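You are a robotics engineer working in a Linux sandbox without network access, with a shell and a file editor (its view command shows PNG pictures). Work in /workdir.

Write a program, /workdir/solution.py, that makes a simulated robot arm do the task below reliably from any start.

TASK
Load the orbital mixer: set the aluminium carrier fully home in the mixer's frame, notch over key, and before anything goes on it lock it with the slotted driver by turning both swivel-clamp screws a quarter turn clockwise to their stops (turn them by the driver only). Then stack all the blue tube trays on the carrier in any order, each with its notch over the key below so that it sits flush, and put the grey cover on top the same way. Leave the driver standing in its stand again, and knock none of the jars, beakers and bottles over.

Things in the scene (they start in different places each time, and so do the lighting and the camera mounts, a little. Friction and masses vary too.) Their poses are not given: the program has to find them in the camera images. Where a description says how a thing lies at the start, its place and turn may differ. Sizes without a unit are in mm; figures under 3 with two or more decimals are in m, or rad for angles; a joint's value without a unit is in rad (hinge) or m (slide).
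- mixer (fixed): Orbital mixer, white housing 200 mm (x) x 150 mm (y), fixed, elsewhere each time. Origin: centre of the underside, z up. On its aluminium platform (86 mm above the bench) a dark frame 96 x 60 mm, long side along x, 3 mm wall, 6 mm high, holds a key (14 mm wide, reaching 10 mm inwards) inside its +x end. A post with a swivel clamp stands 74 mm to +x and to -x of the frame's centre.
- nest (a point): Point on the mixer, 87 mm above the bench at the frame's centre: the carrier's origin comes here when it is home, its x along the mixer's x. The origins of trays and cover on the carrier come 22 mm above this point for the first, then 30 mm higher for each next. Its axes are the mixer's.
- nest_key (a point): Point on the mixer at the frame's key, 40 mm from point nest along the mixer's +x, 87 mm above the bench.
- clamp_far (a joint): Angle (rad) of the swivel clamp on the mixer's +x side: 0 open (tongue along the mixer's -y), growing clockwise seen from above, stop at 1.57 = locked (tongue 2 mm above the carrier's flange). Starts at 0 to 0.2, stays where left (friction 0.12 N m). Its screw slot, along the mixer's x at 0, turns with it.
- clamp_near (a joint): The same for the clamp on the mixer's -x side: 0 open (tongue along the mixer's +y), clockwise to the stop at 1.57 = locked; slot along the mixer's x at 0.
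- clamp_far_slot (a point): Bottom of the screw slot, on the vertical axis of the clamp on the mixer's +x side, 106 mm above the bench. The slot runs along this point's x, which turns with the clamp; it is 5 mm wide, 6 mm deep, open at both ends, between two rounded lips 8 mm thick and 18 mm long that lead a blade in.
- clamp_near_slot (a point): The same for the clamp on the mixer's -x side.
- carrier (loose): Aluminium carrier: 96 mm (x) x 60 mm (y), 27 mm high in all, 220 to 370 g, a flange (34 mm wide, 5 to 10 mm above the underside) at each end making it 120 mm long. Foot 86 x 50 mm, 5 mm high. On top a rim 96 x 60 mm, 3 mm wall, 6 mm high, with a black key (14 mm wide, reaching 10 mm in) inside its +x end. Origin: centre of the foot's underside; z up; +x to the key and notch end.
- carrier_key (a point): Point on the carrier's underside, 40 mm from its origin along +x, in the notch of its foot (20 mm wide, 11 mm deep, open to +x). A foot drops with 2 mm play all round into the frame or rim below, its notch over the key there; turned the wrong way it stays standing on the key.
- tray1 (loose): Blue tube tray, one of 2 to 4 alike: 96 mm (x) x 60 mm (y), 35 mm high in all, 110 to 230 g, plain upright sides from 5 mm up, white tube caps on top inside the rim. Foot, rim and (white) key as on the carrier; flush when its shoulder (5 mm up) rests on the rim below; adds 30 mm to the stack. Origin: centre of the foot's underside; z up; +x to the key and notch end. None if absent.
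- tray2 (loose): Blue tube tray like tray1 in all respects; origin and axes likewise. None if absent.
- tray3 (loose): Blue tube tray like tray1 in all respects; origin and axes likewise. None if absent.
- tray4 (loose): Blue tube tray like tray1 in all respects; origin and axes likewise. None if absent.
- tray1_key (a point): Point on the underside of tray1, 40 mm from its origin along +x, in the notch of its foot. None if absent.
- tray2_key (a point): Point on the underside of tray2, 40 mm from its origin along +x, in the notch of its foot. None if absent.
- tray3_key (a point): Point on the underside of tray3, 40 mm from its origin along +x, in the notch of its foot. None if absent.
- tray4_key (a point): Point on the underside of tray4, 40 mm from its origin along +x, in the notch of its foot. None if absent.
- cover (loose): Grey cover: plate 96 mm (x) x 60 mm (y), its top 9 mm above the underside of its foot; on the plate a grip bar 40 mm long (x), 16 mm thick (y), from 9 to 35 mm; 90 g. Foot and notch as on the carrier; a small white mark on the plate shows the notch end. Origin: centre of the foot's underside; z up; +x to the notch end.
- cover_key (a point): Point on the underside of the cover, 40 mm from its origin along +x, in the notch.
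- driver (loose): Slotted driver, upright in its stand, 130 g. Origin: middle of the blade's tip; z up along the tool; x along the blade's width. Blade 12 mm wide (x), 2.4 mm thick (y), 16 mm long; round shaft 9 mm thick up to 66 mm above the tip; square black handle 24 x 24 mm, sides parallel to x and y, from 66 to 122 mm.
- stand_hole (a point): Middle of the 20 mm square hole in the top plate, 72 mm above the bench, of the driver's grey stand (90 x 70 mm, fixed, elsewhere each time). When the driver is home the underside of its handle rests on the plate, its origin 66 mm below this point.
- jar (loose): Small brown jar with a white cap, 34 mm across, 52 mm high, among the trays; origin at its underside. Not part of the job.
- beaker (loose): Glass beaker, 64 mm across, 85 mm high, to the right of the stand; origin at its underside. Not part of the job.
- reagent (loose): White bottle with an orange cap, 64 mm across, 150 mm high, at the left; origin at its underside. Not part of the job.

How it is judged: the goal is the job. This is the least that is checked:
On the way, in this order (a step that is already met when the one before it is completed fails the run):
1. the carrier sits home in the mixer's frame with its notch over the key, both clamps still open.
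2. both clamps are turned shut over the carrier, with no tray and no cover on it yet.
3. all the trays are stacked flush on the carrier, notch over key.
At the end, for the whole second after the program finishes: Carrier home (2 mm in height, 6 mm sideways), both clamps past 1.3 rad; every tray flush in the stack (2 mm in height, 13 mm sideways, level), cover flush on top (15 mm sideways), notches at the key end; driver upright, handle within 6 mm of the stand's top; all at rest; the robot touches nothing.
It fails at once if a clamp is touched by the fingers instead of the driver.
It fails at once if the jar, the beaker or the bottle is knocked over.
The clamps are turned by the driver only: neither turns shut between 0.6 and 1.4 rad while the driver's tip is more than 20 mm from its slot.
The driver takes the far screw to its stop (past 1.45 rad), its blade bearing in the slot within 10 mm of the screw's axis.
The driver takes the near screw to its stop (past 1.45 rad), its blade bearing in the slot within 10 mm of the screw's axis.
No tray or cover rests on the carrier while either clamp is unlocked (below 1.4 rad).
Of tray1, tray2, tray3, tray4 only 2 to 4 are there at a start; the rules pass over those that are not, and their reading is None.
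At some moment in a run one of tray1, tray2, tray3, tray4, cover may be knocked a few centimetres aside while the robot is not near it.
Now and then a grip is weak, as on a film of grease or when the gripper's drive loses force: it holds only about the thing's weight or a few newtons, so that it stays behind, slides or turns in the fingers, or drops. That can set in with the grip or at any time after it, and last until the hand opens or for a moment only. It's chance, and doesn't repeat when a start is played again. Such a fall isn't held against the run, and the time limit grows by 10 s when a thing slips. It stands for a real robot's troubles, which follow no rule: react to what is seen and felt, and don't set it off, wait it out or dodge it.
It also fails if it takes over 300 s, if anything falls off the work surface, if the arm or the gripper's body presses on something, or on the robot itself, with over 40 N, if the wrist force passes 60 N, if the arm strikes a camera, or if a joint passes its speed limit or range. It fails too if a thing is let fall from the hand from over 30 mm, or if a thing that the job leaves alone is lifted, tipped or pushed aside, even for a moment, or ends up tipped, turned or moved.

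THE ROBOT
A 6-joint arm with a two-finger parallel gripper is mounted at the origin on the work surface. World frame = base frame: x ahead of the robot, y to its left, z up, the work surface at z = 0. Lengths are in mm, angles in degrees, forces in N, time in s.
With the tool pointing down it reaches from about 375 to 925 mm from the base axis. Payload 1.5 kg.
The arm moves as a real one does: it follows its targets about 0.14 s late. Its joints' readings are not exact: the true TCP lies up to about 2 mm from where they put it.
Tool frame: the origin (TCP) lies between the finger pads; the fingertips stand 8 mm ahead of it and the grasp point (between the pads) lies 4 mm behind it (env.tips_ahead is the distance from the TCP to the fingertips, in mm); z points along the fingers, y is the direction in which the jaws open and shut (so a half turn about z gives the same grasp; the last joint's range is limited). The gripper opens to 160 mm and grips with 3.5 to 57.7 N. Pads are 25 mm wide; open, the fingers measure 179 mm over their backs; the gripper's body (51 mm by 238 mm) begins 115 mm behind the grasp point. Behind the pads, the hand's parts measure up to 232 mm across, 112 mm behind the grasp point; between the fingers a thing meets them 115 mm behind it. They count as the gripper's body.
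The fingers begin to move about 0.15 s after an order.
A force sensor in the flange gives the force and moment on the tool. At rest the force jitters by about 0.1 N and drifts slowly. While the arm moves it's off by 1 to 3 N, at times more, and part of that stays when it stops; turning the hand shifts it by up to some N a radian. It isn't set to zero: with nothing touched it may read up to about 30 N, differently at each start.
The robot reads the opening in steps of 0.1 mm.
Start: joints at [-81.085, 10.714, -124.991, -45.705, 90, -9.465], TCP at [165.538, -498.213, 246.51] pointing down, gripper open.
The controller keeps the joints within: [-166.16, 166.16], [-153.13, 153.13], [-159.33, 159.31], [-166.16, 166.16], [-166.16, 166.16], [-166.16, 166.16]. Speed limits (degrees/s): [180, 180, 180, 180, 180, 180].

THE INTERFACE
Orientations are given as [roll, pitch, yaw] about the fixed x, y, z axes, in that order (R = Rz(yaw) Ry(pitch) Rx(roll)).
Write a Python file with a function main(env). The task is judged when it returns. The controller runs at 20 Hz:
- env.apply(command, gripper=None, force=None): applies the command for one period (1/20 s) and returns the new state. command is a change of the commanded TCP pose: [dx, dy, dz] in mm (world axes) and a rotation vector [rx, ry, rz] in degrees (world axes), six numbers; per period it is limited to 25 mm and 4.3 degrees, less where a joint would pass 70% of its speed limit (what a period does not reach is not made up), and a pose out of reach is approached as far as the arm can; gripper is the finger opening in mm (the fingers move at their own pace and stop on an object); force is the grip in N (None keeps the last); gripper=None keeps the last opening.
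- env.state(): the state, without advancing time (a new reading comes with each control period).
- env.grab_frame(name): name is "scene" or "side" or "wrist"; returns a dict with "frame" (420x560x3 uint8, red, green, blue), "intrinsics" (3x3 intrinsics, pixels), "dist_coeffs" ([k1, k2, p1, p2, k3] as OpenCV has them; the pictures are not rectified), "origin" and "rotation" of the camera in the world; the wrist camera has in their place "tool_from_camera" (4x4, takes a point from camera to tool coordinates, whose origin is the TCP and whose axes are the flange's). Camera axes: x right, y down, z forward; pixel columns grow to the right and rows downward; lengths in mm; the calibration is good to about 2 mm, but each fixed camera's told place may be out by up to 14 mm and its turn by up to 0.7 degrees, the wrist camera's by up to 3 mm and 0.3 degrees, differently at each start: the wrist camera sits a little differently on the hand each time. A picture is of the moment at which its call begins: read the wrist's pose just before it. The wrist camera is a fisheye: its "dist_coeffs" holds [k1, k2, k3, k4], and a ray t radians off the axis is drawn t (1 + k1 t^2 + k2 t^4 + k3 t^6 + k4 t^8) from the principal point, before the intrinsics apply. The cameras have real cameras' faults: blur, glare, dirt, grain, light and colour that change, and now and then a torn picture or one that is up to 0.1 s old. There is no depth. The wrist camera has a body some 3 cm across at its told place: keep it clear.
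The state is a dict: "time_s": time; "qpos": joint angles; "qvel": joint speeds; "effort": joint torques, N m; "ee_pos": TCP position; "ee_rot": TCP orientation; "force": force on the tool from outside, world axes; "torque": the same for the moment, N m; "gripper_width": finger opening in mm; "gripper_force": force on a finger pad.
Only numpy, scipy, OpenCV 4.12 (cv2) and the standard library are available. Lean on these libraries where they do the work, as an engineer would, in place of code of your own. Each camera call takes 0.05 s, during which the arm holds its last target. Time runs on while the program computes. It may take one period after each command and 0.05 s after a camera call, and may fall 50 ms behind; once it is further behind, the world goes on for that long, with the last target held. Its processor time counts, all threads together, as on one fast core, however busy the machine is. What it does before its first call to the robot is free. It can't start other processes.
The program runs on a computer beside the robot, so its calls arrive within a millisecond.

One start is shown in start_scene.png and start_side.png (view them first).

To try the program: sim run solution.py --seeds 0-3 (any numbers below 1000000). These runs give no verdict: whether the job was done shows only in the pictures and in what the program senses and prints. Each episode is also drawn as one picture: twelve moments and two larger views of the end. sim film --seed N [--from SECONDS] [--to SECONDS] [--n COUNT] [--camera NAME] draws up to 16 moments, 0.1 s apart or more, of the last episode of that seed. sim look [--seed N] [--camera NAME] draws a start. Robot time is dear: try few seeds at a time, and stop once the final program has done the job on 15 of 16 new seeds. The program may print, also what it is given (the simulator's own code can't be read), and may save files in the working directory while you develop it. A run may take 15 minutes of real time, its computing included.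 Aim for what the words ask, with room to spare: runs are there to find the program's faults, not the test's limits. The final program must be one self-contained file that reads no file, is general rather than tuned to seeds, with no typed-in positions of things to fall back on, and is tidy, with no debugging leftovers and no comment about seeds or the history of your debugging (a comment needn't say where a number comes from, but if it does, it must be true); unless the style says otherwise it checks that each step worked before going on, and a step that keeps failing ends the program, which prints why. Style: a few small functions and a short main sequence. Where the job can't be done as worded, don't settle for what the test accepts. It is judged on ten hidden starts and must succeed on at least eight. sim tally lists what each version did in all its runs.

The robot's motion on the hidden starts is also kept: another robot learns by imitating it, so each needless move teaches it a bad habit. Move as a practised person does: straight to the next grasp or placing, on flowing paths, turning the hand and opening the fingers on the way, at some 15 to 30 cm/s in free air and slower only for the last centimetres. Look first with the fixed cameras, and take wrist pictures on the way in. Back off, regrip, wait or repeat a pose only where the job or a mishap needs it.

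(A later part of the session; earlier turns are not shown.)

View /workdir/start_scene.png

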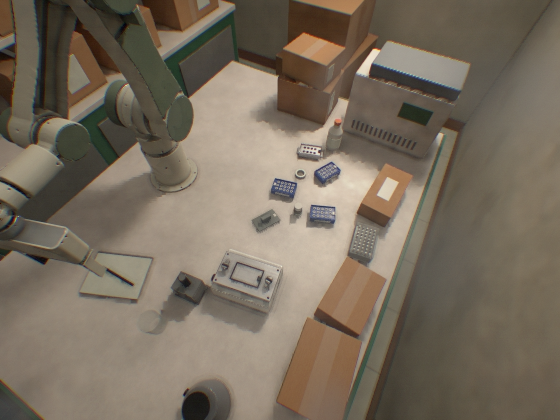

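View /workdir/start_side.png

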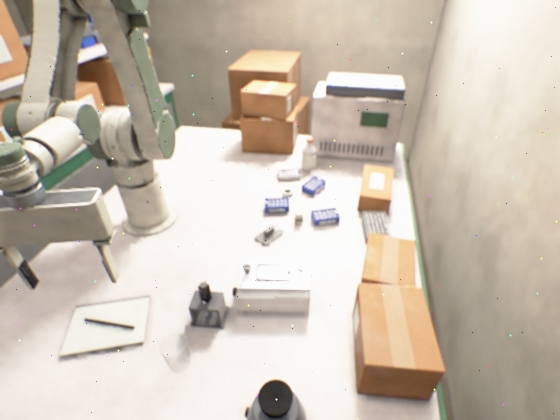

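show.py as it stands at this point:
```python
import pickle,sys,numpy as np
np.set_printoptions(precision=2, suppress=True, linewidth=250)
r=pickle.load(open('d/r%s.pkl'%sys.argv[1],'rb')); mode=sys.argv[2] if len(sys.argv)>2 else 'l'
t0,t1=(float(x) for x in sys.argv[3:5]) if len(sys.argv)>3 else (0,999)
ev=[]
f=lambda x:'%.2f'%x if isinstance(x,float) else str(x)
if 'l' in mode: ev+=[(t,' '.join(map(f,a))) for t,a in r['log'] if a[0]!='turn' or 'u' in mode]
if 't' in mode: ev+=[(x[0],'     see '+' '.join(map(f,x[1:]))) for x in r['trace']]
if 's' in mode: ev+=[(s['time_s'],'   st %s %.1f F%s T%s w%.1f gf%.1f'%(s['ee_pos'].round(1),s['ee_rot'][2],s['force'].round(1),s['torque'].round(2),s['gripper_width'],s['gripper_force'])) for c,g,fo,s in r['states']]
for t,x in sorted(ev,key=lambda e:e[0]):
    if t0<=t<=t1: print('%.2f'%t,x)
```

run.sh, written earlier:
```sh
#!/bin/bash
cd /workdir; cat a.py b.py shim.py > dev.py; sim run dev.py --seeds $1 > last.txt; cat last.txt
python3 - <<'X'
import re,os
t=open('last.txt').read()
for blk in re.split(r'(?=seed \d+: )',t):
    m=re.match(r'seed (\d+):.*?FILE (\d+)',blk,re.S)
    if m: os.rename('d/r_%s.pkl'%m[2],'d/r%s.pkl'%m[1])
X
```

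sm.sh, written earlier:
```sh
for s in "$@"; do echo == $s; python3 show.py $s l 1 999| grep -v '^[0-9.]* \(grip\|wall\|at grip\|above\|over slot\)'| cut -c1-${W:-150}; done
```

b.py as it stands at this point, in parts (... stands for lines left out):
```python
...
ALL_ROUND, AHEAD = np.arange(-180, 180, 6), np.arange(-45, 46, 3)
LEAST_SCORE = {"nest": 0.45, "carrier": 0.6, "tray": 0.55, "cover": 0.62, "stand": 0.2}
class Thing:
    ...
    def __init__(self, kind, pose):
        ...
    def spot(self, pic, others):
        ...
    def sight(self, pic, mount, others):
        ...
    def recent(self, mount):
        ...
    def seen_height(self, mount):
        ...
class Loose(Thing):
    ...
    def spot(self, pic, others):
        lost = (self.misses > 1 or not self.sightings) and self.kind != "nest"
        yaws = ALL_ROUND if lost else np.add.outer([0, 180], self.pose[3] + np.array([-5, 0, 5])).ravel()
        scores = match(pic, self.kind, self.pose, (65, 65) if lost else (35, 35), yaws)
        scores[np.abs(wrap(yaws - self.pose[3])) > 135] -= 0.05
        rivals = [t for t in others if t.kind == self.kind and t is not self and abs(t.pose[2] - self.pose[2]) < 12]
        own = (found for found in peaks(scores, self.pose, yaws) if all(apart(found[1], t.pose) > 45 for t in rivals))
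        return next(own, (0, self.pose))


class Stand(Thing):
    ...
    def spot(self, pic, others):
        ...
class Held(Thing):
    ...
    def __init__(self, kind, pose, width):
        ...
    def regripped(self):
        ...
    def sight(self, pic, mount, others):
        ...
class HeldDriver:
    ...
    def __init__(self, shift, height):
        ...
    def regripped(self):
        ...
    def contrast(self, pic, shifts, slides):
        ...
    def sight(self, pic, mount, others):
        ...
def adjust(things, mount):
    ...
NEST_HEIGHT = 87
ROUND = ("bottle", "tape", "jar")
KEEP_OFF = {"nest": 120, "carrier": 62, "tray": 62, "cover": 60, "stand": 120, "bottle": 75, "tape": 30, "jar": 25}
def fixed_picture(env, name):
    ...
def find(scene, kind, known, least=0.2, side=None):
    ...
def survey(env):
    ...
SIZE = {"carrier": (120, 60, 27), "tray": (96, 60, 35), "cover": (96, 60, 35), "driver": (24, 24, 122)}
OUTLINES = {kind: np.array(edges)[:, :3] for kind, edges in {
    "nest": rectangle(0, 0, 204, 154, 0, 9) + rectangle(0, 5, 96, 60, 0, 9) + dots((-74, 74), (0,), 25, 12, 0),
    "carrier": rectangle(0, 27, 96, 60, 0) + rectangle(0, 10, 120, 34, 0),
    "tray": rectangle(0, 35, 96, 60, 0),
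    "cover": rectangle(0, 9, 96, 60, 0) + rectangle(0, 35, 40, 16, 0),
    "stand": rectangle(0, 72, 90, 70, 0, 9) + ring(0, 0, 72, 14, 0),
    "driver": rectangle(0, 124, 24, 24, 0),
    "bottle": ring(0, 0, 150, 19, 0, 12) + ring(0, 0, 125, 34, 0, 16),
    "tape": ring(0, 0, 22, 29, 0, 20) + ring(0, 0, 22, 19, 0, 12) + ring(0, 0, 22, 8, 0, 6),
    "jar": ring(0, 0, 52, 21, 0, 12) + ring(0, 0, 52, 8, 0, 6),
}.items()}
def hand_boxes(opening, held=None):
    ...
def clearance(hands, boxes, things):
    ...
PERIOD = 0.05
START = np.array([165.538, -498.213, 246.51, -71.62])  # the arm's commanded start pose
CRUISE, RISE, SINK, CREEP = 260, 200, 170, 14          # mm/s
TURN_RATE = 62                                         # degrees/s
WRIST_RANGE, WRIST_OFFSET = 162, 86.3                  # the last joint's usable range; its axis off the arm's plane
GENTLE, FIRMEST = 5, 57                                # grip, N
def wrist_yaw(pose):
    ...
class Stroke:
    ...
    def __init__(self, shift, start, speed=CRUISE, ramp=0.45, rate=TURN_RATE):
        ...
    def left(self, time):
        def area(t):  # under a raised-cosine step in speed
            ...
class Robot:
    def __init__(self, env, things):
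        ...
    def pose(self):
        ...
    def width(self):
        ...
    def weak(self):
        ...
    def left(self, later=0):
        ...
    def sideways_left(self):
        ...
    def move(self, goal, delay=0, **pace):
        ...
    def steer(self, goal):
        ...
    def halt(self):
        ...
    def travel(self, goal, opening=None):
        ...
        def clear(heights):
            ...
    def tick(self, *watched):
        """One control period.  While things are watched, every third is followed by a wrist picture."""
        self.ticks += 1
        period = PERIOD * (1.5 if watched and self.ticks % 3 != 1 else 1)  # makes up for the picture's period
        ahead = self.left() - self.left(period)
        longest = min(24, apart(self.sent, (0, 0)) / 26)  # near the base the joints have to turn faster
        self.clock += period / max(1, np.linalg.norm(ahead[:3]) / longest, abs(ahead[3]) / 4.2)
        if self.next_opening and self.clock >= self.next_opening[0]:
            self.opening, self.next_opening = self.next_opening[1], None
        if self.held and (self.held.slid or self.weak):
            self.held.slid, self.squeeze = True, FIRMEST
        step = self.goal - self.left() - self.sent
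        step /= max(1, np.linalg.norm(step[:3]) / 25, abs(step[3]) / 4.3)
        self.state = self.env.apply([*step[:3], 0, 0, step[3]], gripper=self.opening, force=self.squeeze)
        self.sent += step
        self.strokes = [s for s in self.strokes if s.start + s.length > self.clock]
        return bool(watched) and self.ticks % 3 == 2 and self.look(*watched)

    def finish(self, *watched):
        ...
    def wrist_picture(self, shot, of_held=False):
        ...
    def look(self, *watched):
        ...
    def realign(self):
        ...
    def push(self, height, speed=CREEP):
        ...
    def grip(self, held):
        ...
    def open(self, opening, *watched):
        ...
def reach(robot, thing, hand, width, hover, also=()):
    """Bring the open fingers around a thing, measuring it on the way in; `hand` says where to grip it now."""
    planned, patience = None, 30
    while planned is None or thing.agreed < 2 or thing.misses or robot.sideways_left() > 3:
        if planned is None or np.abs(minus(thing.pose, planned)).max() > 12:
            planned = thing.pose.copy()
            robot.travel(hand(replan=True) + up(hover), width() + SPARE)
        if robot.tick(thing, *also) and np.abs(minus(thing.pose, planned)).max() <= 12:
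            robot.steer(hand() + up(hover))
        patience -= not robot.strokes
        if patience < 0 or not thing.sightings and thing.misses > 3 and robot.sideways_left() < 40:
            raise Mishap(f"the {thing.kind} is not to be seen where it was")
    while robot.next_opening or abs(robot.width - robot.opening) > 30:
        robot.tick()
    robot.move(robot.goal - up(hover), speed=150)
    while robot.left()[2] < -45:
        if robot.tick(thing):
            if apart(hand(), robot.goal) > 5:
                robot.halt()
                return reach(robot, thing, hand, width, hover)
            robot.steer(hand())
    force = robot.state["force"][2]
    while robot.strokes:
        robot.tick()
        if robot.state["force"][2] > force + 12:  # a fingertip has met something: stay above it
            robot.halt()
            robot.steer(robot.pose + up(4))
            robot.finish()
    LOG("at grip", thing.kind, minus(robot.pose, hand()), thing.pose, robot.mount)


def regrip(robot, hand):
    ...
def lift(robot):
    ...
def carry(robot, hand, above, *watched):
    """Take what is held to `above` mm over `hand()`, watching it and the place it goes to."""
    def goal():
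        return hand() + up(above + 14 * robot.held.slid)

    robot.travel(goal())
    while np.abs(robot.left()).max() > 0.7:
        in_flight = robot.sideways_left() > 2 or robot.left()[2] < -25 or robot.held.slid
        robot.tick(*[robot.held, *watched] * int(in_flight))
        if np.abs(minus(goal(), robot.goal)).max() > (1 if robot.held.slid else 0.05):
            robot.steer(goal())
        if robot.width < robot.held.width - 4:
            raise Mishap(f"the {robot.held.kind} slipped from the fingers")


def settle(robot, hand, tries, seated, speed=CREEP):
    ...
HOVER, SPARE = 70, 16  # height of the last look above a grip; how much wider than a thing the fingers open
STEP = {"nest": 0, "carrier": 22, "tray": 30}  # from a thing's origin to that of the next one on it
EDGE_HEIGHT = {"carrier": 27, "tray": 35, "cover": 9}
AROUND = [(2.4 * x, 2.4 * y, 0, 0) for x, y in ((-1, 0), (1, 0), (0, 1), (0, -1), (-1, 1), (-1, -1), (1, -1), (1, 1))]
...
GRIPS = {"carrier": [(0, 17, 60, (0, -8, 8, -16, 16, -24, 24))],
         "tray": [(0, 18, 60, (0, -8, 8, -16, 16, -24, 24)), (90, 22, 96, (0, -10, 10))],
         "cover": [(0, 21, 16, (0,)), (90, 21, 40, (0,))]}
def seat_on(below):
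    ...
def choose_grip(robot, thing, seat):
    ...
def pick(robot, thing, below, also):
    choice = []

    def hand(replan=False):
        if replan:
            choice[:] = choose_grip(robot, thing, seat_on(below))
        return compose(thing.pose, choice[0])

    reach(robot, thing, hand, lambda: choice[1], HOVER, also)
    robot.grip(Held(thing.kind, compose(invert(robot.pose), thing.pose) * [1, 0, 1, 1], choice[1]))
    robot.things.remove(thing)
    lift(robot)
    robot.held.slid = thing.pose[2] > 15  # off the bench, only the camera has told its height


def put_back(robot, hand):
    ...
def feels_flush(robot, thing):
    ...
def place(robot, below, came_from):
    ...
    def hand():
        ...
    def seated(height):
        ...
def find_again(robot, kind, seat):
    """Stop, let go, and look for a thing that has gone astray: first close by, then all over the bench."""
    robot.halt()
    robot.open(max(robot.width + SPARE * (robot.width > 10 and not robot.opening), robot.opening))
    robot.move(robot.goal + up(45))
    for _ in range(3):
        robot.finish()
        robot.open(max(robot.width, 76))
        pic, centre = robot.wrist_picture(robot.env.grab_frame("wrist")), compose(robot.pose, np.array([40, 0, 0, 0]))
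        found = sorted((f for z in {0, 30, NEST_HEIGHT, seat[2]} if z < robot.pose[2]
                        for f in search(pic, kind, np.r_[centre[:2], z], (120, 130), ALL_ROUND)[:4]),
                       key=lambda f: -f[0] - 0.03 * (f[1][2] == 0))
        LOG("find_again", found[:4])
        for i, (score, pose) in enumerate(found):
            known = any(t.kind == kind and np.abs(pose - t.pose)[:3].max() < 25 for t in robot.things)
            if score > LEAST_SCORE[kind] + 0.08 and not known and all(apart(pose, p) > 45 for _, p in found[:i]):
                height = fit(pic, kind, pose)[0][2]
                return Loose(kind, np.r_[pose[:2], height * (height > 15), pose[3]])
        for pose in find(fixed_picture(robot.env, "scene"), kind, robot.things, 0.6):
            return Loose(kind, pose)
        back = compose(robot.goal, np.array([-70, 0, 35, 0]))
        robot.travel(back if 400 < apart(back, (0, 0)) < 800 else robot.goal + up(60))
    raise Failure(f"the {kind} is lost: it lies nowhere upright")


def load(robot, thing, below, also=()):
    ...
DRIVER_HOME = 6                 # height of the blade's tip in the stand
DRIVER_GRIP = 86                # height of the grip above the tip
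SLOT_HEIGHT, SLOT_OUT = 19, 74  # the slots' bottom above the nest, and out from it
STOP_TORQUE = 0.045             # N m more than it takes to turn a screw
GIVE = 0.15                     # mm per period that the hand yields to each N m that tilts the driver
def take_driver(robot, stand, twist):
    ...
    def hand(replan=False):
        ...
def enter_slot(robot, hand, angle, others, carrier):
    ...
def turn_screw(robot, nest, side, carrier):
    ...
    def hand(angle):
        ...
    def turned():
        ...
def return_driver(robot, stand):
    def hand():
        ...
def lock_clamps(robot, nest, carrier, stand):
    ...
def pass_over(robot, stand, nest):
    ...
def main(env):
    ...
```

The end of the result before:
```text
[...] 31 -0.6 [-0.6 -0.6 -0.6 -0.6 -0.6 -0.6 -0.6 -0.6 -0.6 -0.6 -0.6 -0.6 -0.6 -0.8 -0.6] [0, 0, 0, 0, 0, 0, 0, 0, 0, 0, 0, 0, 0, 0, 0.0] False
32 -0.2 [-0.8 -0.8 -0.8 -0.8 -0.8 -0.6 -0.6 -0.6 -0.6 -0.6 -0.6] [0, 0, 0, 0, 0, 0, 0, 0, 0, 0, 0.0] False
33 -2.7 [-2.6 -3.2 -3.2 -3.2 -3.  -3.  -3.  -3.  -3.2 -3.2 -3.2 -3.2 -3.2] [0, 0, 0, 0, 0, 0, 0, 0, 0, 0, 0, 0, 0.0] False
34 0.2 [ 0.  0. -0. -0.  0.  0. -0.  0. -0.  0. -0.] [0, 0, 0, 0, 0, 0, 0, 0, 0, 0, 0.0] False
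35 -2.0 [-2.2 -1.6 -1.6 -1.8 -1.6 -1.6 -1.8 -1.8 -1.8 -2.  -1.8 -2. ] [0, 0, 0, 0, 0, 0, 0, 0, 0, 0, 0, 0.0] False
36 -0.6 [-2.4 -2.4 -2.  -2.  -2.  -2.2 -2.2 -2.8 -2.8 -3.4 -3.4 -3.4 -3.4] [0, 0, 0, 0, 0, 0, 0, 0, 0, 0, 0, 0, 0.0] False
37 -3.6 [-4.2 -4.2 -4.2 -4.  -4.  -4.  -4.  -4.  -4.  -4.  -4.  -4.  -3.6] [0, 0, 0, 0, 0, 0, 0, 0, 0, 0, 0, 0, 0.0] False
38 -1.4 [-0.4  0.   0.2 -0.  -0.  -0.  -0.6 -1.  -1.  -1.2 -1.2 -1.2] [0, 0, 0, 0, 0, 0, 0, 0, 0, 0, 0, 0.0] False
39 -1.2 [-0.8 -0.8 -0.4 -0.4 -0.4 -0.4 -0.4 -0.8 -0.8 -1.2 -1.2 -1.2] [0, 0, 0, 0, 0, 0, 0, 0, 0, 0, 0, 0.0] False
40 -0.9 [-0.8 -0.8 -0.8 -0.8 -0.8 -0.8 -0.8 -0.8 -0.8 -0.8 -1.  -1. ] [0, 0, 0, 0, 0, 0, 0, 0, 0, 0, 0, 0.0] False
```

```bash
cd /workdir && cat > sp.py <<'X'
import pickle,sys,numpy as np,cv2
r=pickle.load(open('d/r%s.pkl'%sys.argv[1],'rb'))
S=np.array([[s['time_s'],*s['ee_pos'],s['ee_rot'][2],s['gripper_width']] for c,g,f,s in r['states']]); S[:,4]=np.degrees(np.unwrap(np.radians(S[:,4])))
t=S[:,0]; v=np.diff(S[:,1:5],axis=0)/np.diff(t)[:,None]; im=np.full((1000,1800,3),255,np.uint8)
for row in range(3):
    for y,col in ((np.linalg.norm(v[:,:3],axis=1),(0,0,0)),(S[1:,3],(0,0,255)),(S[1:,5],(0,160,0)),(np.abs(v[:,3]),(255,0,0))):
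        cv2.polylines(im,[np.c_[(t[1:]-25*row)*72,330*row+325-y].round().astype(np.int32)],False,col)
    for k in range(25): cv2.putText(im,str(k+25*row),(k*72,330*row+15),0,.4,(0,0,0))
cv2.imwrite('v.png',im)
X
python3 sp.py 39
```

View /workdir/v.png

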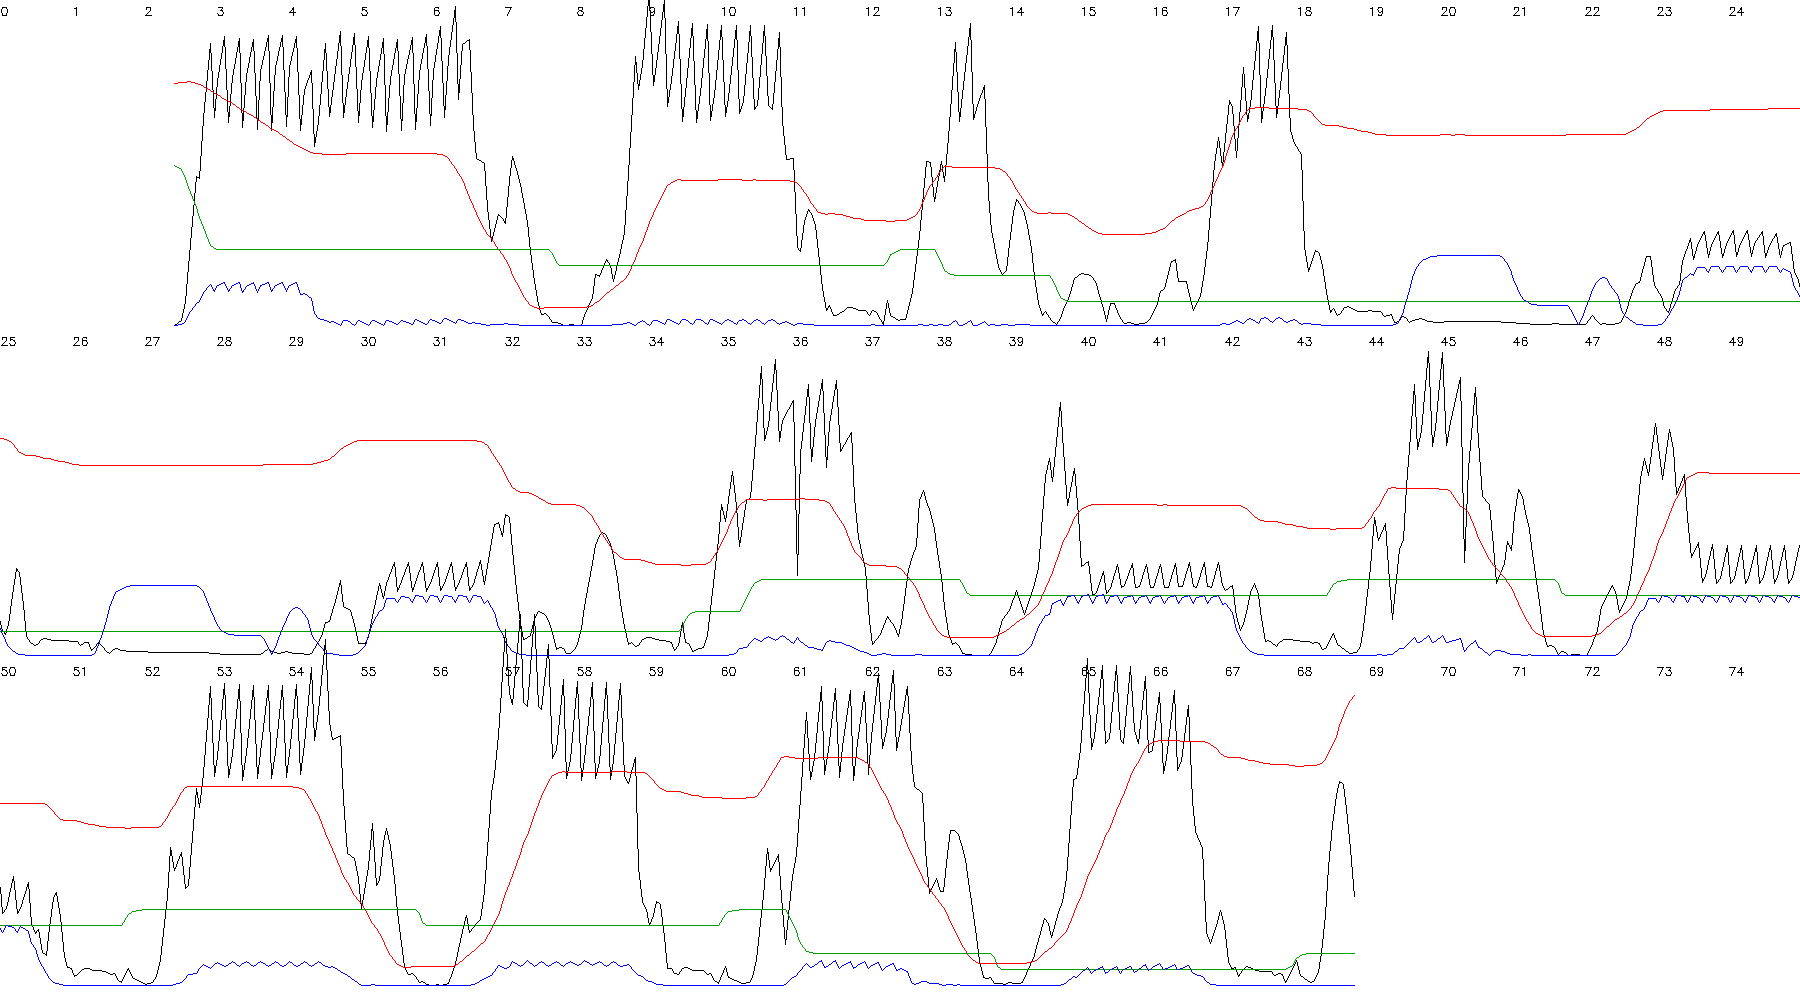

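```bash
cd /workdir && python3 - <<'X'
s=open('b.py').read()
def rep(a,b,n=1):
    global s
    assert s.count(a)==n,(a,s.count(a))
    s=s.replace(a,b)
rep('''        """One control period.  While things are watched, every third is followed by a wrist picture."""
        self.ticks += 1
''','''        """One control period.  While watched things are near, every third is followed by a wrist picture."""
        self.ticks += 1
        watched = [t for t in watched if t.held or apart(self.sent, t.pose) < 290]
''')
rep('''        in_flight = robot.sideways_left() > 2 or robot.left()[2] < -25 or robot.held.slid
        robot.tick(*[robot.held, *watched] * int(in_flight))
''','''        nearing = 2 < robot.sideways_left() < 260 or robot.sideways_left() <= 2 and robot.left()[2] < -25
        robot.tick(*[robot.held, *watched] * int(nearing or robot.held.slid))
''')
open('b.py','w').write(s)
X
cat > drop.py <<'X'
import random
_rng=random.Random(_time.time_ns()); _plan={'n':0,'left':0,'done':set()}
_tick=Robot.tick
def tick(self,*w):
    h=self.held
    if h and h.kind!='driver' and not hasattr(h,'at'):
        key=(h.kind,sum(t.pose[2]>80 for t in self.things))
        h.at=_rng.choice([250,150,100,50,20]) if key not in _plan['done'] and _rng.random()<.6 else -1
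        _plan['done'].add(key)
    if h and h.kind!='driver' and 3<np.linalg.norm(self.left()[:2])<h.at:
        LOG('DROP',h.kind,h.at,self.pose); print('DROP',h.kind,h.at); h.at=-1; _plan['left']=5; _plan['w']=self.width+3
    if _plan['left']:
        _plan['left']-=1; o=self.opening; self.opening=_plan['w']; r=_tick(self,*w); self.opening=o; return r
    return _tick(self,*w)
Robot.tick=tick
X
./run.sh 36,41-43 drop.py 2>&1 | grep -v 'drawn\|printed\|END';  W=260 bash sm.sh 36 {41..43} | sed 's/np.float32//g;s/array//g'| grep -v 'stop True\|driver\|placed 2 True\|landed None True \[.* -\?0\.[0-9]* .*\]$'
```

```text
seed 36: ran (18.58 s, 3.93 s of it while the program computed)
  peaks (forces smoothed over 0.04 s; joint_speed as a share of its limit): {'wrist_N': 4.04, 'joint_speed': 0.27}
    DROP carrier 150
    carrier: the carrier slipped from the fingers
    stopped: the carrier is lost: it lies nowhere upright
seed 41: ran (71.79 s, 5.09 s of it while the program computed)
  peaks (forces smoothed over 0.04 s; joint_speed as a share of its limit): {'wrist_N': 9.16, 'joint_speed': 0.46}
    DROP tray 100
    tray: the tray slipped from the fingers
    tray: the tray is not to be seen where it was
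    tray: the tray is not to be seen where it was
    tray: the tray is not to be seen where it was
    tray: the tray is not to be seen where it was
    stopped: the tray could not be put in place in five tries
seed 42: ran (79.45 s, 5.5 s of it while the program computed)
  peaks (forces smoothed over 0.04 s; joint_speed as a share of its limit): {'wrist_N': 9.95, 'joint_speed': 0.44}
    driver: the grip is weak
    DROP tray 100
    tray: the tray slipped from the fingers
    DROP tray 20
    tray: the tray is not to be seen where it was
    stopped: the tray is lost: it lies nowhere upright
seed 43: ran (68.13 s, 6.12 s of it while the program computed)
  peaks (forces smoothed over 0.04 s; joint_speed as a share of its limit): {'wrist_N': 9.74, 'joint_speed': 0.52}
    DROP carrier 100
    carrier: the carrier slipped from the fingers
    DROP tray 250
    tray: the tray slipped from the fingers
    DROP tray 100
    tray: the tray slipped from the fingers
    stopped: the tray is lost: it lies nowhere upright
4 run
== 36
10.93 DROP carrier 150 [481.4  -85.69 145.23  -8.29]
11.53 MISHAP the carrier slipped from the fingers
12.93 find_again [((0.41608816), ([ 451.94, -254.12,    0.  ,   96.  ])), ((0.40726143), ([ 561.94, -261.62,    0.  ,  102.  ])), ((0.42640465), ([ 489.44, -289.12,   87.  ,   12.  ])), ((0.41558167), arra
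14.70 find_again [((0.4045626), ([ 580.41, -264.2 ,    0.  ,  102.  ])), ((0.43354356), ([ 450.41, -236.7 ,   87.  , -132.  ])), ((0.39783266), ([ 407.91, -266.7 ,    0.  ,   72.  ])), ((0.42751986), 
16.48 find_again [((0.43070933), ([ 482.93, -241.45,    0.  , -102.  ])), ((0.4283268), ([ 450.43, -281.45,   87.  ,  168.  ])), ((0.39464444), ([ 422.93, -206.45,    0.  ,  -90.  ])), ((0.4244278), (
== 41
33.02 landed None False [-0.11 -0.02 -4.02 -0.01]
51.73 placed 2 False [ 0.9  -0.86  0.06 -0.04]
53.88 felt top True -0.96
59.58 DROP tray 100 [572.81 -87.52 213.28  -7.62]
60.17 MISHAP the tray slipped from the fingers
61.58 find_again [((0.6380907), ([ 553.06, -195.84,  169.  ,   12.  ])), ((0.37869728), ([ 565.56, -210.84,   87.  ,   96.  ])), ((0.35842505), ([ 510.56, -203.34,   87.  , -174.  ])), ((0.339629), ([
62.92 MISHAP the tray is not to be seen where it was
63.67 find_again [((0.6689942), ([ 553.12, -195.41,  169.  ,   12.  ])), ((0.3662405), ([ 530.62, -217.91,   87.  , -168.  ])), ((0.34529257), ([ 560.62, -180.41,   87.  ,  -78.  ])), ((0.29147783), (
64.92 MISHAP the tray is not to be seen where it was
65.67 find_again [((0.66666013), ([ 553.26, -194.98,  169.  ,   12.  ])), ((0.36989725), ([ 513.26, -222.48,   87.  , -168.  ])), ((0.3632766), ([ 545.76, -199.98,   87.  ,   12.  ])), ((0.34295213), 
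67.01 MISHAP the tray is not to be seen where it was
67.81 find_again [((0.6526734), ([ 553.43, -194.53,  169.  ,   12.  ])), ((0.39034963), ([ 528.43, -219.53,   87.  , -168.  ])), ((0.37312672), ([ 545.93, -199.53,   87.  ,   12.  ])), ((0.3465579), (
69.14 MISHAP the tray is not to be seen where it was
69.89 find_again [((0.64693666), ([ 553.62, -196.64,  169.  ,   12.  ])), ((0.39175174), ([ 528.62, -219.14,   87.  , -168.  ])), ((0.3731819), ([ 546.12, -199.14,   87.  ,   12.  ])), ((0.27387184), 
== 42
17.27 REGRIP
36.32 landed None False [-0.1  -0.09 -3.98 -0.01]
42.87 DROP tray 100 [ 616.53 -124.36  130.43   33.37]
43.47 MISHAP the tray slipped from the fingers
44.77 find_again [((0.46273202), ([ 626.95, -247.15,  109.  , -180.  ])), ((0.45693326), ([ 596.95, -247.15,  109.  , -180.  ])), ((0.35642177), ([ 594.45, -209.65,  109.  , -180.  ])), ((0.32389402), arra
54.62 landed None False [ 0.41 -0.38 -3.49 -0.01]
54.92 placed 2 False [ 0.73 -0.37 -0.11  0.38]
57.17 felt top True -0.88
64.47 DROP tray 20 [ 578.18 -204.15  181.41    8.16]
67.42 placed 2 False [ 0.68 -1.05  0.1   0.22]
69.53 felt top True -0.97
72.47 MISHAP the tray is not to be seen where it was
73.22 find_again [((0.2636158), ([538.25, 254.01,   0.  ,   0.  ])), ((0.24763423), ([485.75, 471.51,   0.  , -42.  ])), ((0.23697889), ([570.75, 241.51,   0.  , 144.  ])), ((0.2599777), ([710.75, 334
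75.11 find_again [((0.28944334), ([ 607.79,  485.59,  169.  , -180.  ])), ((0.28098992), ([520.29, 463.09, 169.  , -72.  ])), ((0.27926672), ([427.79, 303.09, 169.  ,  60.  ])), ((0.26233315), ([ 515.
77.07 find_again [((0.30007225), ([434.1 , 499.64,  87.  , 120.  ])), ((0.24984536), ([444.1 , 512.14,   0.  , 138.  ])), ((0.26934543), ([454.1 , 487.14, 169.  , 138.  ])), ((0.2684598), ([459.1 , 50
== 43
10.71 DROP carrier 100 [560.23 -97.58 145.02  -2.29]
11.31 MISHAP the carrier slipped from the fingers
12.71 find_again [((0.6690779), ([ 566.75,  -90.77,   30.  , -156.  ])), ((0.48619962), ([ 656.75, -248.27,   87.  ,  132.  ])), ((0.478782), ([ 609.25,  -93.27,   87.  , -138.  ])), ((0.47257566), ([
39.38 landed None False [-0.07 -0.05 -3.99 -0.01]
45.43 DROP tray 250 [631.88   4.81  29.25 -27.71]
46.03 MISHAP the tray slipped from the fingers
47.43 find_again [((0.78386784), ([626.8 ,  10.25,   0.  , 150.  ])), ((0.64829314), ([631.8 ,   2.75,  30.  , 150.  ])), ((0.407201), ([641.8 ,  40.25,   0.  , 150.  ])), ((0.38092977), ([649.3 ,  30
59.67 DROP tray 100 [ 597.61  -99.51  182.82 -163.42]
60.27 MISHAP the tray slipped from the fingers
61.57 find_again [((0.70891607), ([ 587.33, -225.51,   87.  ,   12.  ])), ((0.577559), ([ 574.83, -228.01,  139.  ,   12.  ])), ((0.39858675), ([ 577.33, -260.51,  139.  ,    6.  ])), ((0.29605722), (
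63.64 find_again [((0.7787198), ([ 580.54, -228.23,   87.  ,   12.  ])), ((0.60289806), ([ 580.54, -228.23,  139.  ,   12.  ])), ((0.40647843), ([ 583.04, -263.23,   87.  , -168.  ])), ((0.40342253), 
65.68 find_again [((0.7383883), ([ 574.75, -229.84,   87.  ,   12.  ])), ((0.6237673), ([ 587.25, -227.34,  139.  ,   12.  ])), ((0.50377995), ([ 569.75, -247.34,  139.  , -168.  ])), ((0.47371715), (
```

```bash
cd /workdir && python3 - <<'X'
import cv2,glob,os,numpy as np
ims=[]
for s in (36,41,42,43):
    f=max(glob.glob('pics/film_*_%d.png'%s),key=os.path.getmtime); im=cv2.imread(f)[675:]
    ims.append(np.hstack([cv2.resize(im[60:290,170:430],None,fx=2,fy=2),cv2.resize(im[130:360,720:1060],None,fx=2,fy=2)]))
cv2.imwrite('v.png',np.vstack(ims))
X
python3 show.py 42 l 0 1;python3 show.py 42 l 42 73 | cut -c1-200; python3 show.py 42 t 70 73
```

View /workdir/v.png

```text
0.00 [('nest', array([ 602.5, -250. ,   87. ,    6. ])), ('carrier', array([400., 340.,   0., -42.])), ('tray', array([637.5, -62.5,   0. ,  48. ])), ('tray', array([560. , 367.5,   0. , 156. ])), ('tray', array([482.5, 120. ,   0. ,  18. ])), ('cover', array([477.5, -37.5,   0. , -36. ])), ('stand', array([ 415. , -387.5,    0. ,    9. ])), ('bottle', array([502.5, 477.5,   0. ,   0. ])), ('tape', array([560., 250.,   0.,   0.])), ('jar', array([560. ,  42.5,   0. ,   0. ]))]
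42.87 DROP tray 100 [ 616.53 -124.36  130.43   33.37]
43.47 MISHAP the tray slipped from the fingers
44.77 find_again [(np.float32(0.46273202), array([ 626.95, -247.15,  109.  , -180.  ])), (np.float32(0.45693326), array([ 596.95, -247.15,  109.  , -180.  ])), (np.float32(0.35642177), array([ 594.45,
44.77 grip tray [615.  322.5   0.  156. ] (np.float64(302.6134770697636), array([  0.,   0.,  18., 180.]), 60, np.float64(13.431094413476707))
49.33 at grip tray [-0.49 -0.3   0.39 -0.01] [605.   323.22  -0.08 156.32] [-0.28  0.84 -0.17 -0.06 -0.02  0.74]
53.42 above [ 0.27  1.15 14.34  0.21] held [  0.01  -0.05 -18.62 179.59] False below [ 591.74 -250.37   87.09    6.38] [ 0.62  0.72 -0.33 -0.05 -0.09  0.68]
54.62 landed None False [ 0.41 -0.38 -3.49 -0.01]
54.92 placed 2 False [ 0.73 -0.37 -0.11  0.38]
57.17 felt top True -0.88
57.17 grip tray [475.62 119.54   0.    18.  ] (np.float64(207.17531373189206), array([ 0.,  0., 18.,  0.]), 60, np.float64(31.224432325024083))
61.77 at grip tray [ 2.07 -0.47  2.08 -0.05] [475.18 121.25   0.04  17.42] [ 0.26  0.81 -0.42 -0.03 -0.09  0.69]
64.47 DROP tray 20 [ 578.18 -204.15  181.41    8.16]
65.38 above [-0.75  0.47 18.78  0.01] held [ -1.81   0.01 -23.58  -0.28] True below [ 593.41 -250.63  108.93    6.64] [-0.38  0.92 -0.31  0.01 -0.06  0.72]
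67.12 landed None True [ 1.05 -0.62  1.39 -0.03]
67.42 placed 2 False [ 0.68 -1.05  0.1   0.22]
69.53 felt top True -0.97
69.53 grip tray [552.91 366.72   0.   156.  ] (np.float64(301.23403283839974), array([  0.,   0.,  18., 180.]), 60, np.float64(30.670733055748045))
72.47 MISHAP the tray is not to be seen where it was
71.88      see tray False 0.25910845 0.10 [486.02 344.16  -8.9  139.49] False
72.08      see tray False 0.22460252 0.10 [532.61 414.47   1.58 152.94] False
72.28      see tray False 0.18061817 0.14 [510.03 424.36   4.23 129.35] False
72.47      see tray False 0.18702844 0.17 [519.32 424.72   8.4  134.01] False
```

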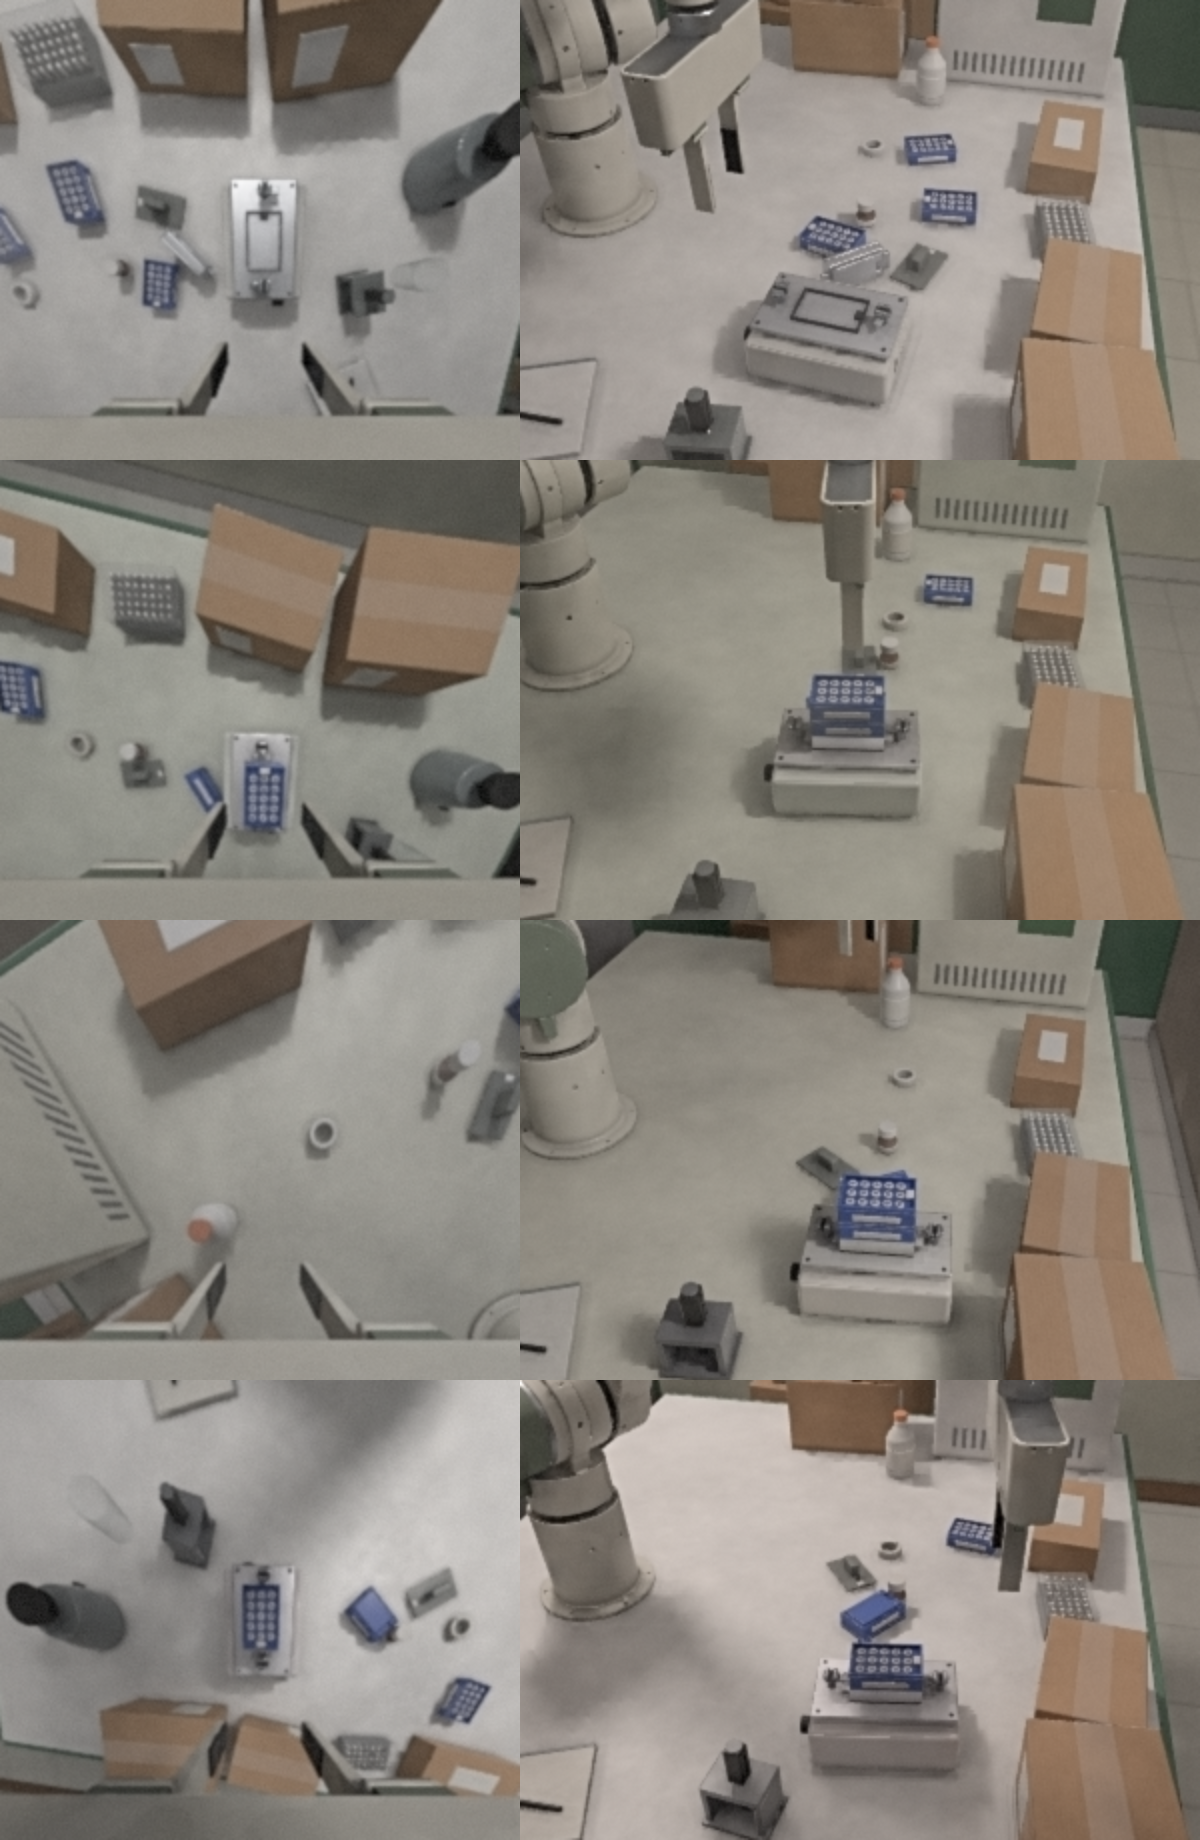

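```bash
cd /workdir && python3 - <<'X'
s=open('b.py').read()
def rep(a,b,n=1):
    global s
    assert s.count(a)==n,(a,s.count(a))
    s=s.replace(a,b)
def between(a,b,new):
    global s
    i=s.index(a); j=s.index(b,i); s=s[:i]+new+s[j:]
rep('''lost = (self.misses > 1 or not self.sightings) and self.kind != "nest"''','''lost = self.misses > 1 and self.kind != "nest"''')
rep("{0, 30, NEST_HEIGHT, seat[2]}","{0, 30, NEST_HEIGHT, seat[2] - 30, seat[2]}")
between('''    planned, patience = None, 30''','''        patience -=''','''    def outdated():
        moved = max(apart(t.pose, pose) for t, pose in planned.items())
        return max(moved, abs(wrap(thing.pose[3] - planned[thing][3]))) > 12

    planned, patience, thing.agreed = None, 30, 0
    while planned is None or outdated() or thing.agreed < 2 or thing.misses or robot.sideways_left() > 3:
        if planned is None or outdated():
            planned = {t: t.pose.copy() for t in (thing, *also)}
            robot.travel(hand(replan=True) + up(hover), width() + SPARE)
        if robot.tick(thing, *also) and not outdated():
            robot.steer(hand() + up(hover))
''')
rep("not thing.sightings and thing.misses > 3 and","not thing.sightings and thing.misses > 4 and")
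rep('''    reach(robot, thing, hand, lambda: choice[1], HOVER, also)
''','''    # One of the neighbours may have been knocked to where a finger is to go.
    near = [t for t in robot.things if isinstance(t, Loose) and t.kind in GRIPS and 0 < apart(t.pose, thing.pose) < 180]
    reach(robot, thing, hand, lambda: choice[1], HOVER, [*also, *near])
''')
open('b.py','w').write(s)
X
./run.sh 24,26,36,41-45 2>&1 | grep -v 'drawn\|printed\|END';  W=200 bash sm.sh 24 26 36 {41..45} | sed 's/np.float32//g;s/array//g'| grep -v 'landed None False \[.* -[34]\.[09][0-9]* \|driver\|placed 2 True\|landed None True \[.* -\?0\.[0-9]* .*\]$' | cut -c1-110
```

```text
seed 24: ran (80.96 s, 2.81 s of it while the program computed)
  peaks (forces smoothed over 0.04 s; joint_speed as a share of its limit): {'wrist_N': 10.92, 'joint_speed': 0.51}
    done: carrier locked, 4 trays and the cover stacked
seed 26: ran (79.68 s, 2.83 s of it while the program computed)
  peaks (forces smoothed over 0.04 s; joint_speed as a share of its limit): {'wrist_N': 10.92, 'joint_speed': 0.51}
    carrier: the carrier slipped from the fingers
    done: carrier locked, 3 trays and the cover stacked
seed 36: ran (74.73 s, 2.28 s of it while the program computed)
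  peaks (forces smoothed over 0.04 s; joint_speed as a share of its limit): {'wrist_N': 11.14, 'joint_speed': 0.43}
    done: carrier locked, 3 trays and the cover stacked
seed 41: ran (77.14 s, 2.39 s of it while the program computed)
  peaks (forces smoothed over 0.04 s; joint_speed as a share of its limit): {'wrist_N': 9.19, 'joint_speed': 0.46}
    done: carrier locked, 4 trays and the cover stacked
seed 42: ran (97.1 s, 5.25 s of it while the program computed)
  peaks (forces smoothed over 0.04 s; joint_speed as a share of its limit): {'wrist_N': 11.62, 'joint_speed': 0.45}
    tray: the tray does not sit flush
    tray: the tray does not sit flush
    tray: the tray does not sit flush
    tray: the tray does not sit flush
    tray: the tray does not sit flush
    stopped: the tray could not be put in place in five tries
seed 43: ran (74.58 s, 2.28 s of it while the program computed)
  peaks (forces smoothed over 0.04 s; joint_speed as a share of its limit): {'wrist_N': 9.73, 'joint_speed': 0.45}
    done: carrier locked, 3 trays and the cover stacked
seed 44: ran (64.22 s, 2.27 s of it while the program computed)
  peaks (forces smoothed over 0.04 s; joint_speed as a share of its limit): {'wrist_N': 12.85, 'joint_speed': 0.48}
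    tray: the grip is weak
    done: carrier locked, 2 trays and the cover stacked
seed 45: ran (108.74 s, 4.89 s of it while the program computed)
  peaks (forces smoothed over 0.04 s; joint_speed as a share of its limit): {'wrist_N': 19.26, 'joint_speed': 0.46}
    cover: the grip is weak
    cover: the cover does not sit flush
    cover: the cover does not sit flush
    cover: the cover does not sit flush
    cover: the cover does not sit flush
    cover: the cover does not sit flush
    stopped: the cover could not be put in place in five tries
8 run
== 24
22.26 stop True 123.00 4.57 [-0.17  0.77  0.12] [0.04 0.04 0.05 0.05 0.03 0.04 0.04 0.03 0.03 0.04 0.07 0.08 0
29.11 stop True 120.04 0.95 [ 0.2  -0.05  0.12] [0.05 0.06 0.05 0.04 0.04 0.05 0.05 0.04 0.03 0.07 0.05 0.08 0
== 26
8.88 MISHAP the carrier slipped from the fingers
10.28 find_again [((0.93140197), ([413.55, 316.67,   0.  , -36.  ])), ((0.68142), ([421.05, 311.67,  30.  , -3
26.38 stop True 119.99 2.54 [-0.45  0.48 -0.01] [-0.06 -0.08 -0.08 -0.08 -0.08 -0.09 -0.1  -0.1  -0.1  -0.07 -
33.38 stop True 124.01 0.88 [0.03 0.03 0.01] [-0.05 -0.07 -0.07 -0.07 -0.08 -0.09 -0.09 -0.08 -0.09 -0.09 -0.0
48.43 placed 2 False [ 1.08 -1.16 -0.16  0.12]
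50.58 felt top True -0.90
== 36
22.43 stop True 120.98 1.63 [-0.03  0.34  0.19] [0.13 0.13 0.12 0.12 0.11 0.12 0.12 0.11 0.12 0.11 0.16 0.13 0
29.33 stop True 122.00 0.85 [ 0.38 -0.28  0.21] [0.14 0.14 0.13 0.12 0.12 0.12 0.12 0.11 0.12 0.11 0.15 0.17 0
== 41
22.17 stop True 121.01 4.17 [-0.58  0.49  0.22] [0.15 0.16 0.15 0.15 0.14 0.14 0.14 0.14 0.14 0.14 0.15 0.16 0
29.02 stop True 121.03 1.11 [ 0.47 -0.14  0.2 ] [0.16 0.15 0.15 0.14 0.14 0.14 0.15 0.13 0.13 0.15 0.16 0.17 0
== 42
22.92 stop True 117.00 0.75 [-0.19  0.07  0.59] [0.45 0.48 0.48 0.5  0.5  0.52 0.53 0.53 0.53 0.55 0.59] 23.79
29.57 stop True 118.05 0.62 [ 0.33 -0.18  0.59] [0.46 0.49 0.47 0.48 0.49 0.49 0.5  0.5  0.52 0.53 0.53 0.59] 
50.38 landed (-2.4, 0.0, 0, 0) True [-1.61 -0.79  4.44 -0.02]
51.67 landed (2.4, 0.0, 0, 0) True [ 3.   -0.22  4.53 -0.01]
53.02 landed (0.0, 2.4, 0, 0) True [ 0.58  1.93  4.44 -0.01]
54.38 landed (0.0, -2.4, 0, 0) True [ 1.26 -3.02  4.45 -0.01]
55.73 landed (-2.4, 2.4, 0, 0) True [-1.81  1.56  4.43 -0.02]
57.08 landed (-2.4, -2.4, 0, 0) True [-1.1  -3.22  4.45 -0.01]
58.38 landed (2.4, -2.4, 0, 0) True [ 3.18 -2.61  4.51 -0.01]
59.73 landed (2.4, 2.4, 0, 0) True [ 3.06  2.24  4.46 -0.01]
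60.17 placed 2 None [0.9  3.86 0.09 0.08]
62.12 felt top True 0.89
62.12 MISHAP the tray does not sit flush
63.12 find_again [((0.8002806), ([ 597.15, -248.37,  139.  ,    6.  ])), ((0.46399567), ([ 587.15, -250.87,  1
68.33 placed 2 False [ 2.29 -3.79  0.05 -0.57]
70.18 felt top True 3.76
70.18 MISHAP the tray does not sit flush
71.18 find_again [((0.6464267), ([ 602.3 , -261.51,  139.  ,    6.  ])), ((0.504091), ([ 587.3 , -246.51,  109
76.36 placed 2 False [-1.33  1.98  0.09  0.32]
78.21 felt top True 3.39
78.21 MISHAP the tray does not sit flush
79.21 find_again [((0.8284317), ([ 594.51, -253.04,  139.  ,    6.  ])), ((0.46637845), ([ 582.01, -270.54,  1
84.19 placed 2 False [ 0.19 -2.2   0.06 -0.26]
85.99 felt top True 3.96
85.99 MISHAP the tray does not sit flush
86.99 find_again [((0.7351298), ([ 596.97, -256.63,  139.  ,    0.  ])), ((0.41715848), ([ 584.47, -246.63,  1
92.26 placed 2 False [ 0.34 -0.64  0.16 -0.17]
94.06 felt top True 3.75
94.06 MISHAP the tray does not sit flush
95.06 find_again [((0.8330404), ([ 596.96, -254.57,  139.  ,    0.  ])), ((0.46163434), ([ 581.96, -257.07,  1
== 43
22.49 stop True 120.02 3.84 [-0.49  0.52  0.21] [0.16 0.16 0.17 0.17 0.17 0.16 0.16 0.17 0.16 0.16 0.17 0.22 0
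29.29 stop True 120.02 1.17 [ 0.24 -0.07  0.26] [0.16 0.17 0.17 0.18 0.18 0.17 0.15 0.17 0.17 0.17 0.18 0.22 0
70.43 landed None False [  0.93   0.15 -10.05  -0.05]
70.73 placed 2 False [ 1.96  0.07  0.04 -0.22]
72.58 felt top True -1.00
== 44
23.19 stop True 118.00 2.41 [-0.28  0.39  0.2 ] [0.12 0.12 0.12 0.12 0.13 0.14 0.12 0.12 0.13 0.15 0.17 0.2 ] 
29.94 stop True 119.04 0.79 [ 0.11 -0.2   0.22] [0.13 0.14 0.15 0.14 0.15 0.15 0.15 0.16 0.15 0.15 0.2  0.18 0
47.06 REGRIP
== 45
22.48 stop True 118.00 2.06 [-0.01  0.25  0.13] [0.06 0.06 0.07 0.06 0.06 0.07 0.06 0.08 0.09 0.09 0.12 0.13] 
29.23 stop True 119.03 0.81 [ 0.46 -0.14  0.18] [0.09 0.09 0.08 0.11 0.09 0.09 0.1  0.11 0.1  0.1  0.11 0.16 0
52.89 landed (-2.4, 0.0, 0, 0) True [-2.28 -0.45  1.16 -0.01]
57.14 REGRIP
63.54 landed (-2.4, 0.0, 0, 0) True [-2.15 -0.46  4.88 -0.01]
64.84 landed (2.4, 0.0, 0, 0) True [ 2.83 -0.05  4.84 -0.01]
66.14 landed (0.0, 2.4, 0, 0) True [-0.18  2.26  4.75 -0.02]
67.49 landed (0.0, -2.4, 0, 0) True [ 1.31 -2.91  4.84  0.  ]
68.79 landed (-2.4, 2.4, 0, 0) True [-2.56  1.88  4.76 -0.03]
70.14 landed (-2.4, -2.4, 0, 0) True [-1.09 -3.27  4.84  0.  ]
71.44 landed (2.4, -2.4, 0, 0) True [ 3.19 -2.44  4.85 -0.01]
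72.74 landed (2.4, 2.4, 0, 0) True [ 2.2   2.69  4.7  -0.01]
73.19 placed 2 None [ 3.8   2.08  0.05 -0.61]
74.69 felt top True 3.94
74.69 MISHAP the cover does not sit flush
75.69 find_again [((0.9042139), ([ 591.29, -248.61,  169.  ,   12.  ])), ((0.8080379), ([ 588.79, -248.61,  13
80.58 placed 2 False [-2.04  1.54 -0.03 -2.82]
82.08 felt top True 3.98
82.08 MISHAP the cover does not sit flush
83.08 find_again [((0.7855344), ([ 585.35, -249.06,  169.  ,    6.  ])), ((0.61940336), ([ 587.85, -249.06,  1
88.53 placed 2 False [ 0.47  0.21  0.04 -2.05]
90.03 felt top True 3.97
90.03 MISHAP the cover does not sit flush
91.03 find_again [((0.82840717), ([ 586.81, -249.  ,  169.  ,    6.  ])), ((0.6246968), ([ 589.31, -249.  ,  1
96.38 placed 2 False [-0.07  0.43  0.01 -2.05]
97.88 felt top True 3.97
97.88 MISHAP the cover does not sit flush
98.88 find_again [((0.8220093), ([ 586.85, -249.  ,  169.  ,    6.  ])), ((0.6307255), ([ 586.85, -249.  ,  13
104.21 placed 2 False [ 0.19  0.25  0.02 -1.89]
105.71 felt top True 3.97
105.71 MISHAP the cover does not sit flush
106.71 find_again [((0.8319671), ([ 587.02, -251.4 ,  169.  ,    6.  ])), ((0.6318846), ([ 587.02, -248.9 ,  1
```

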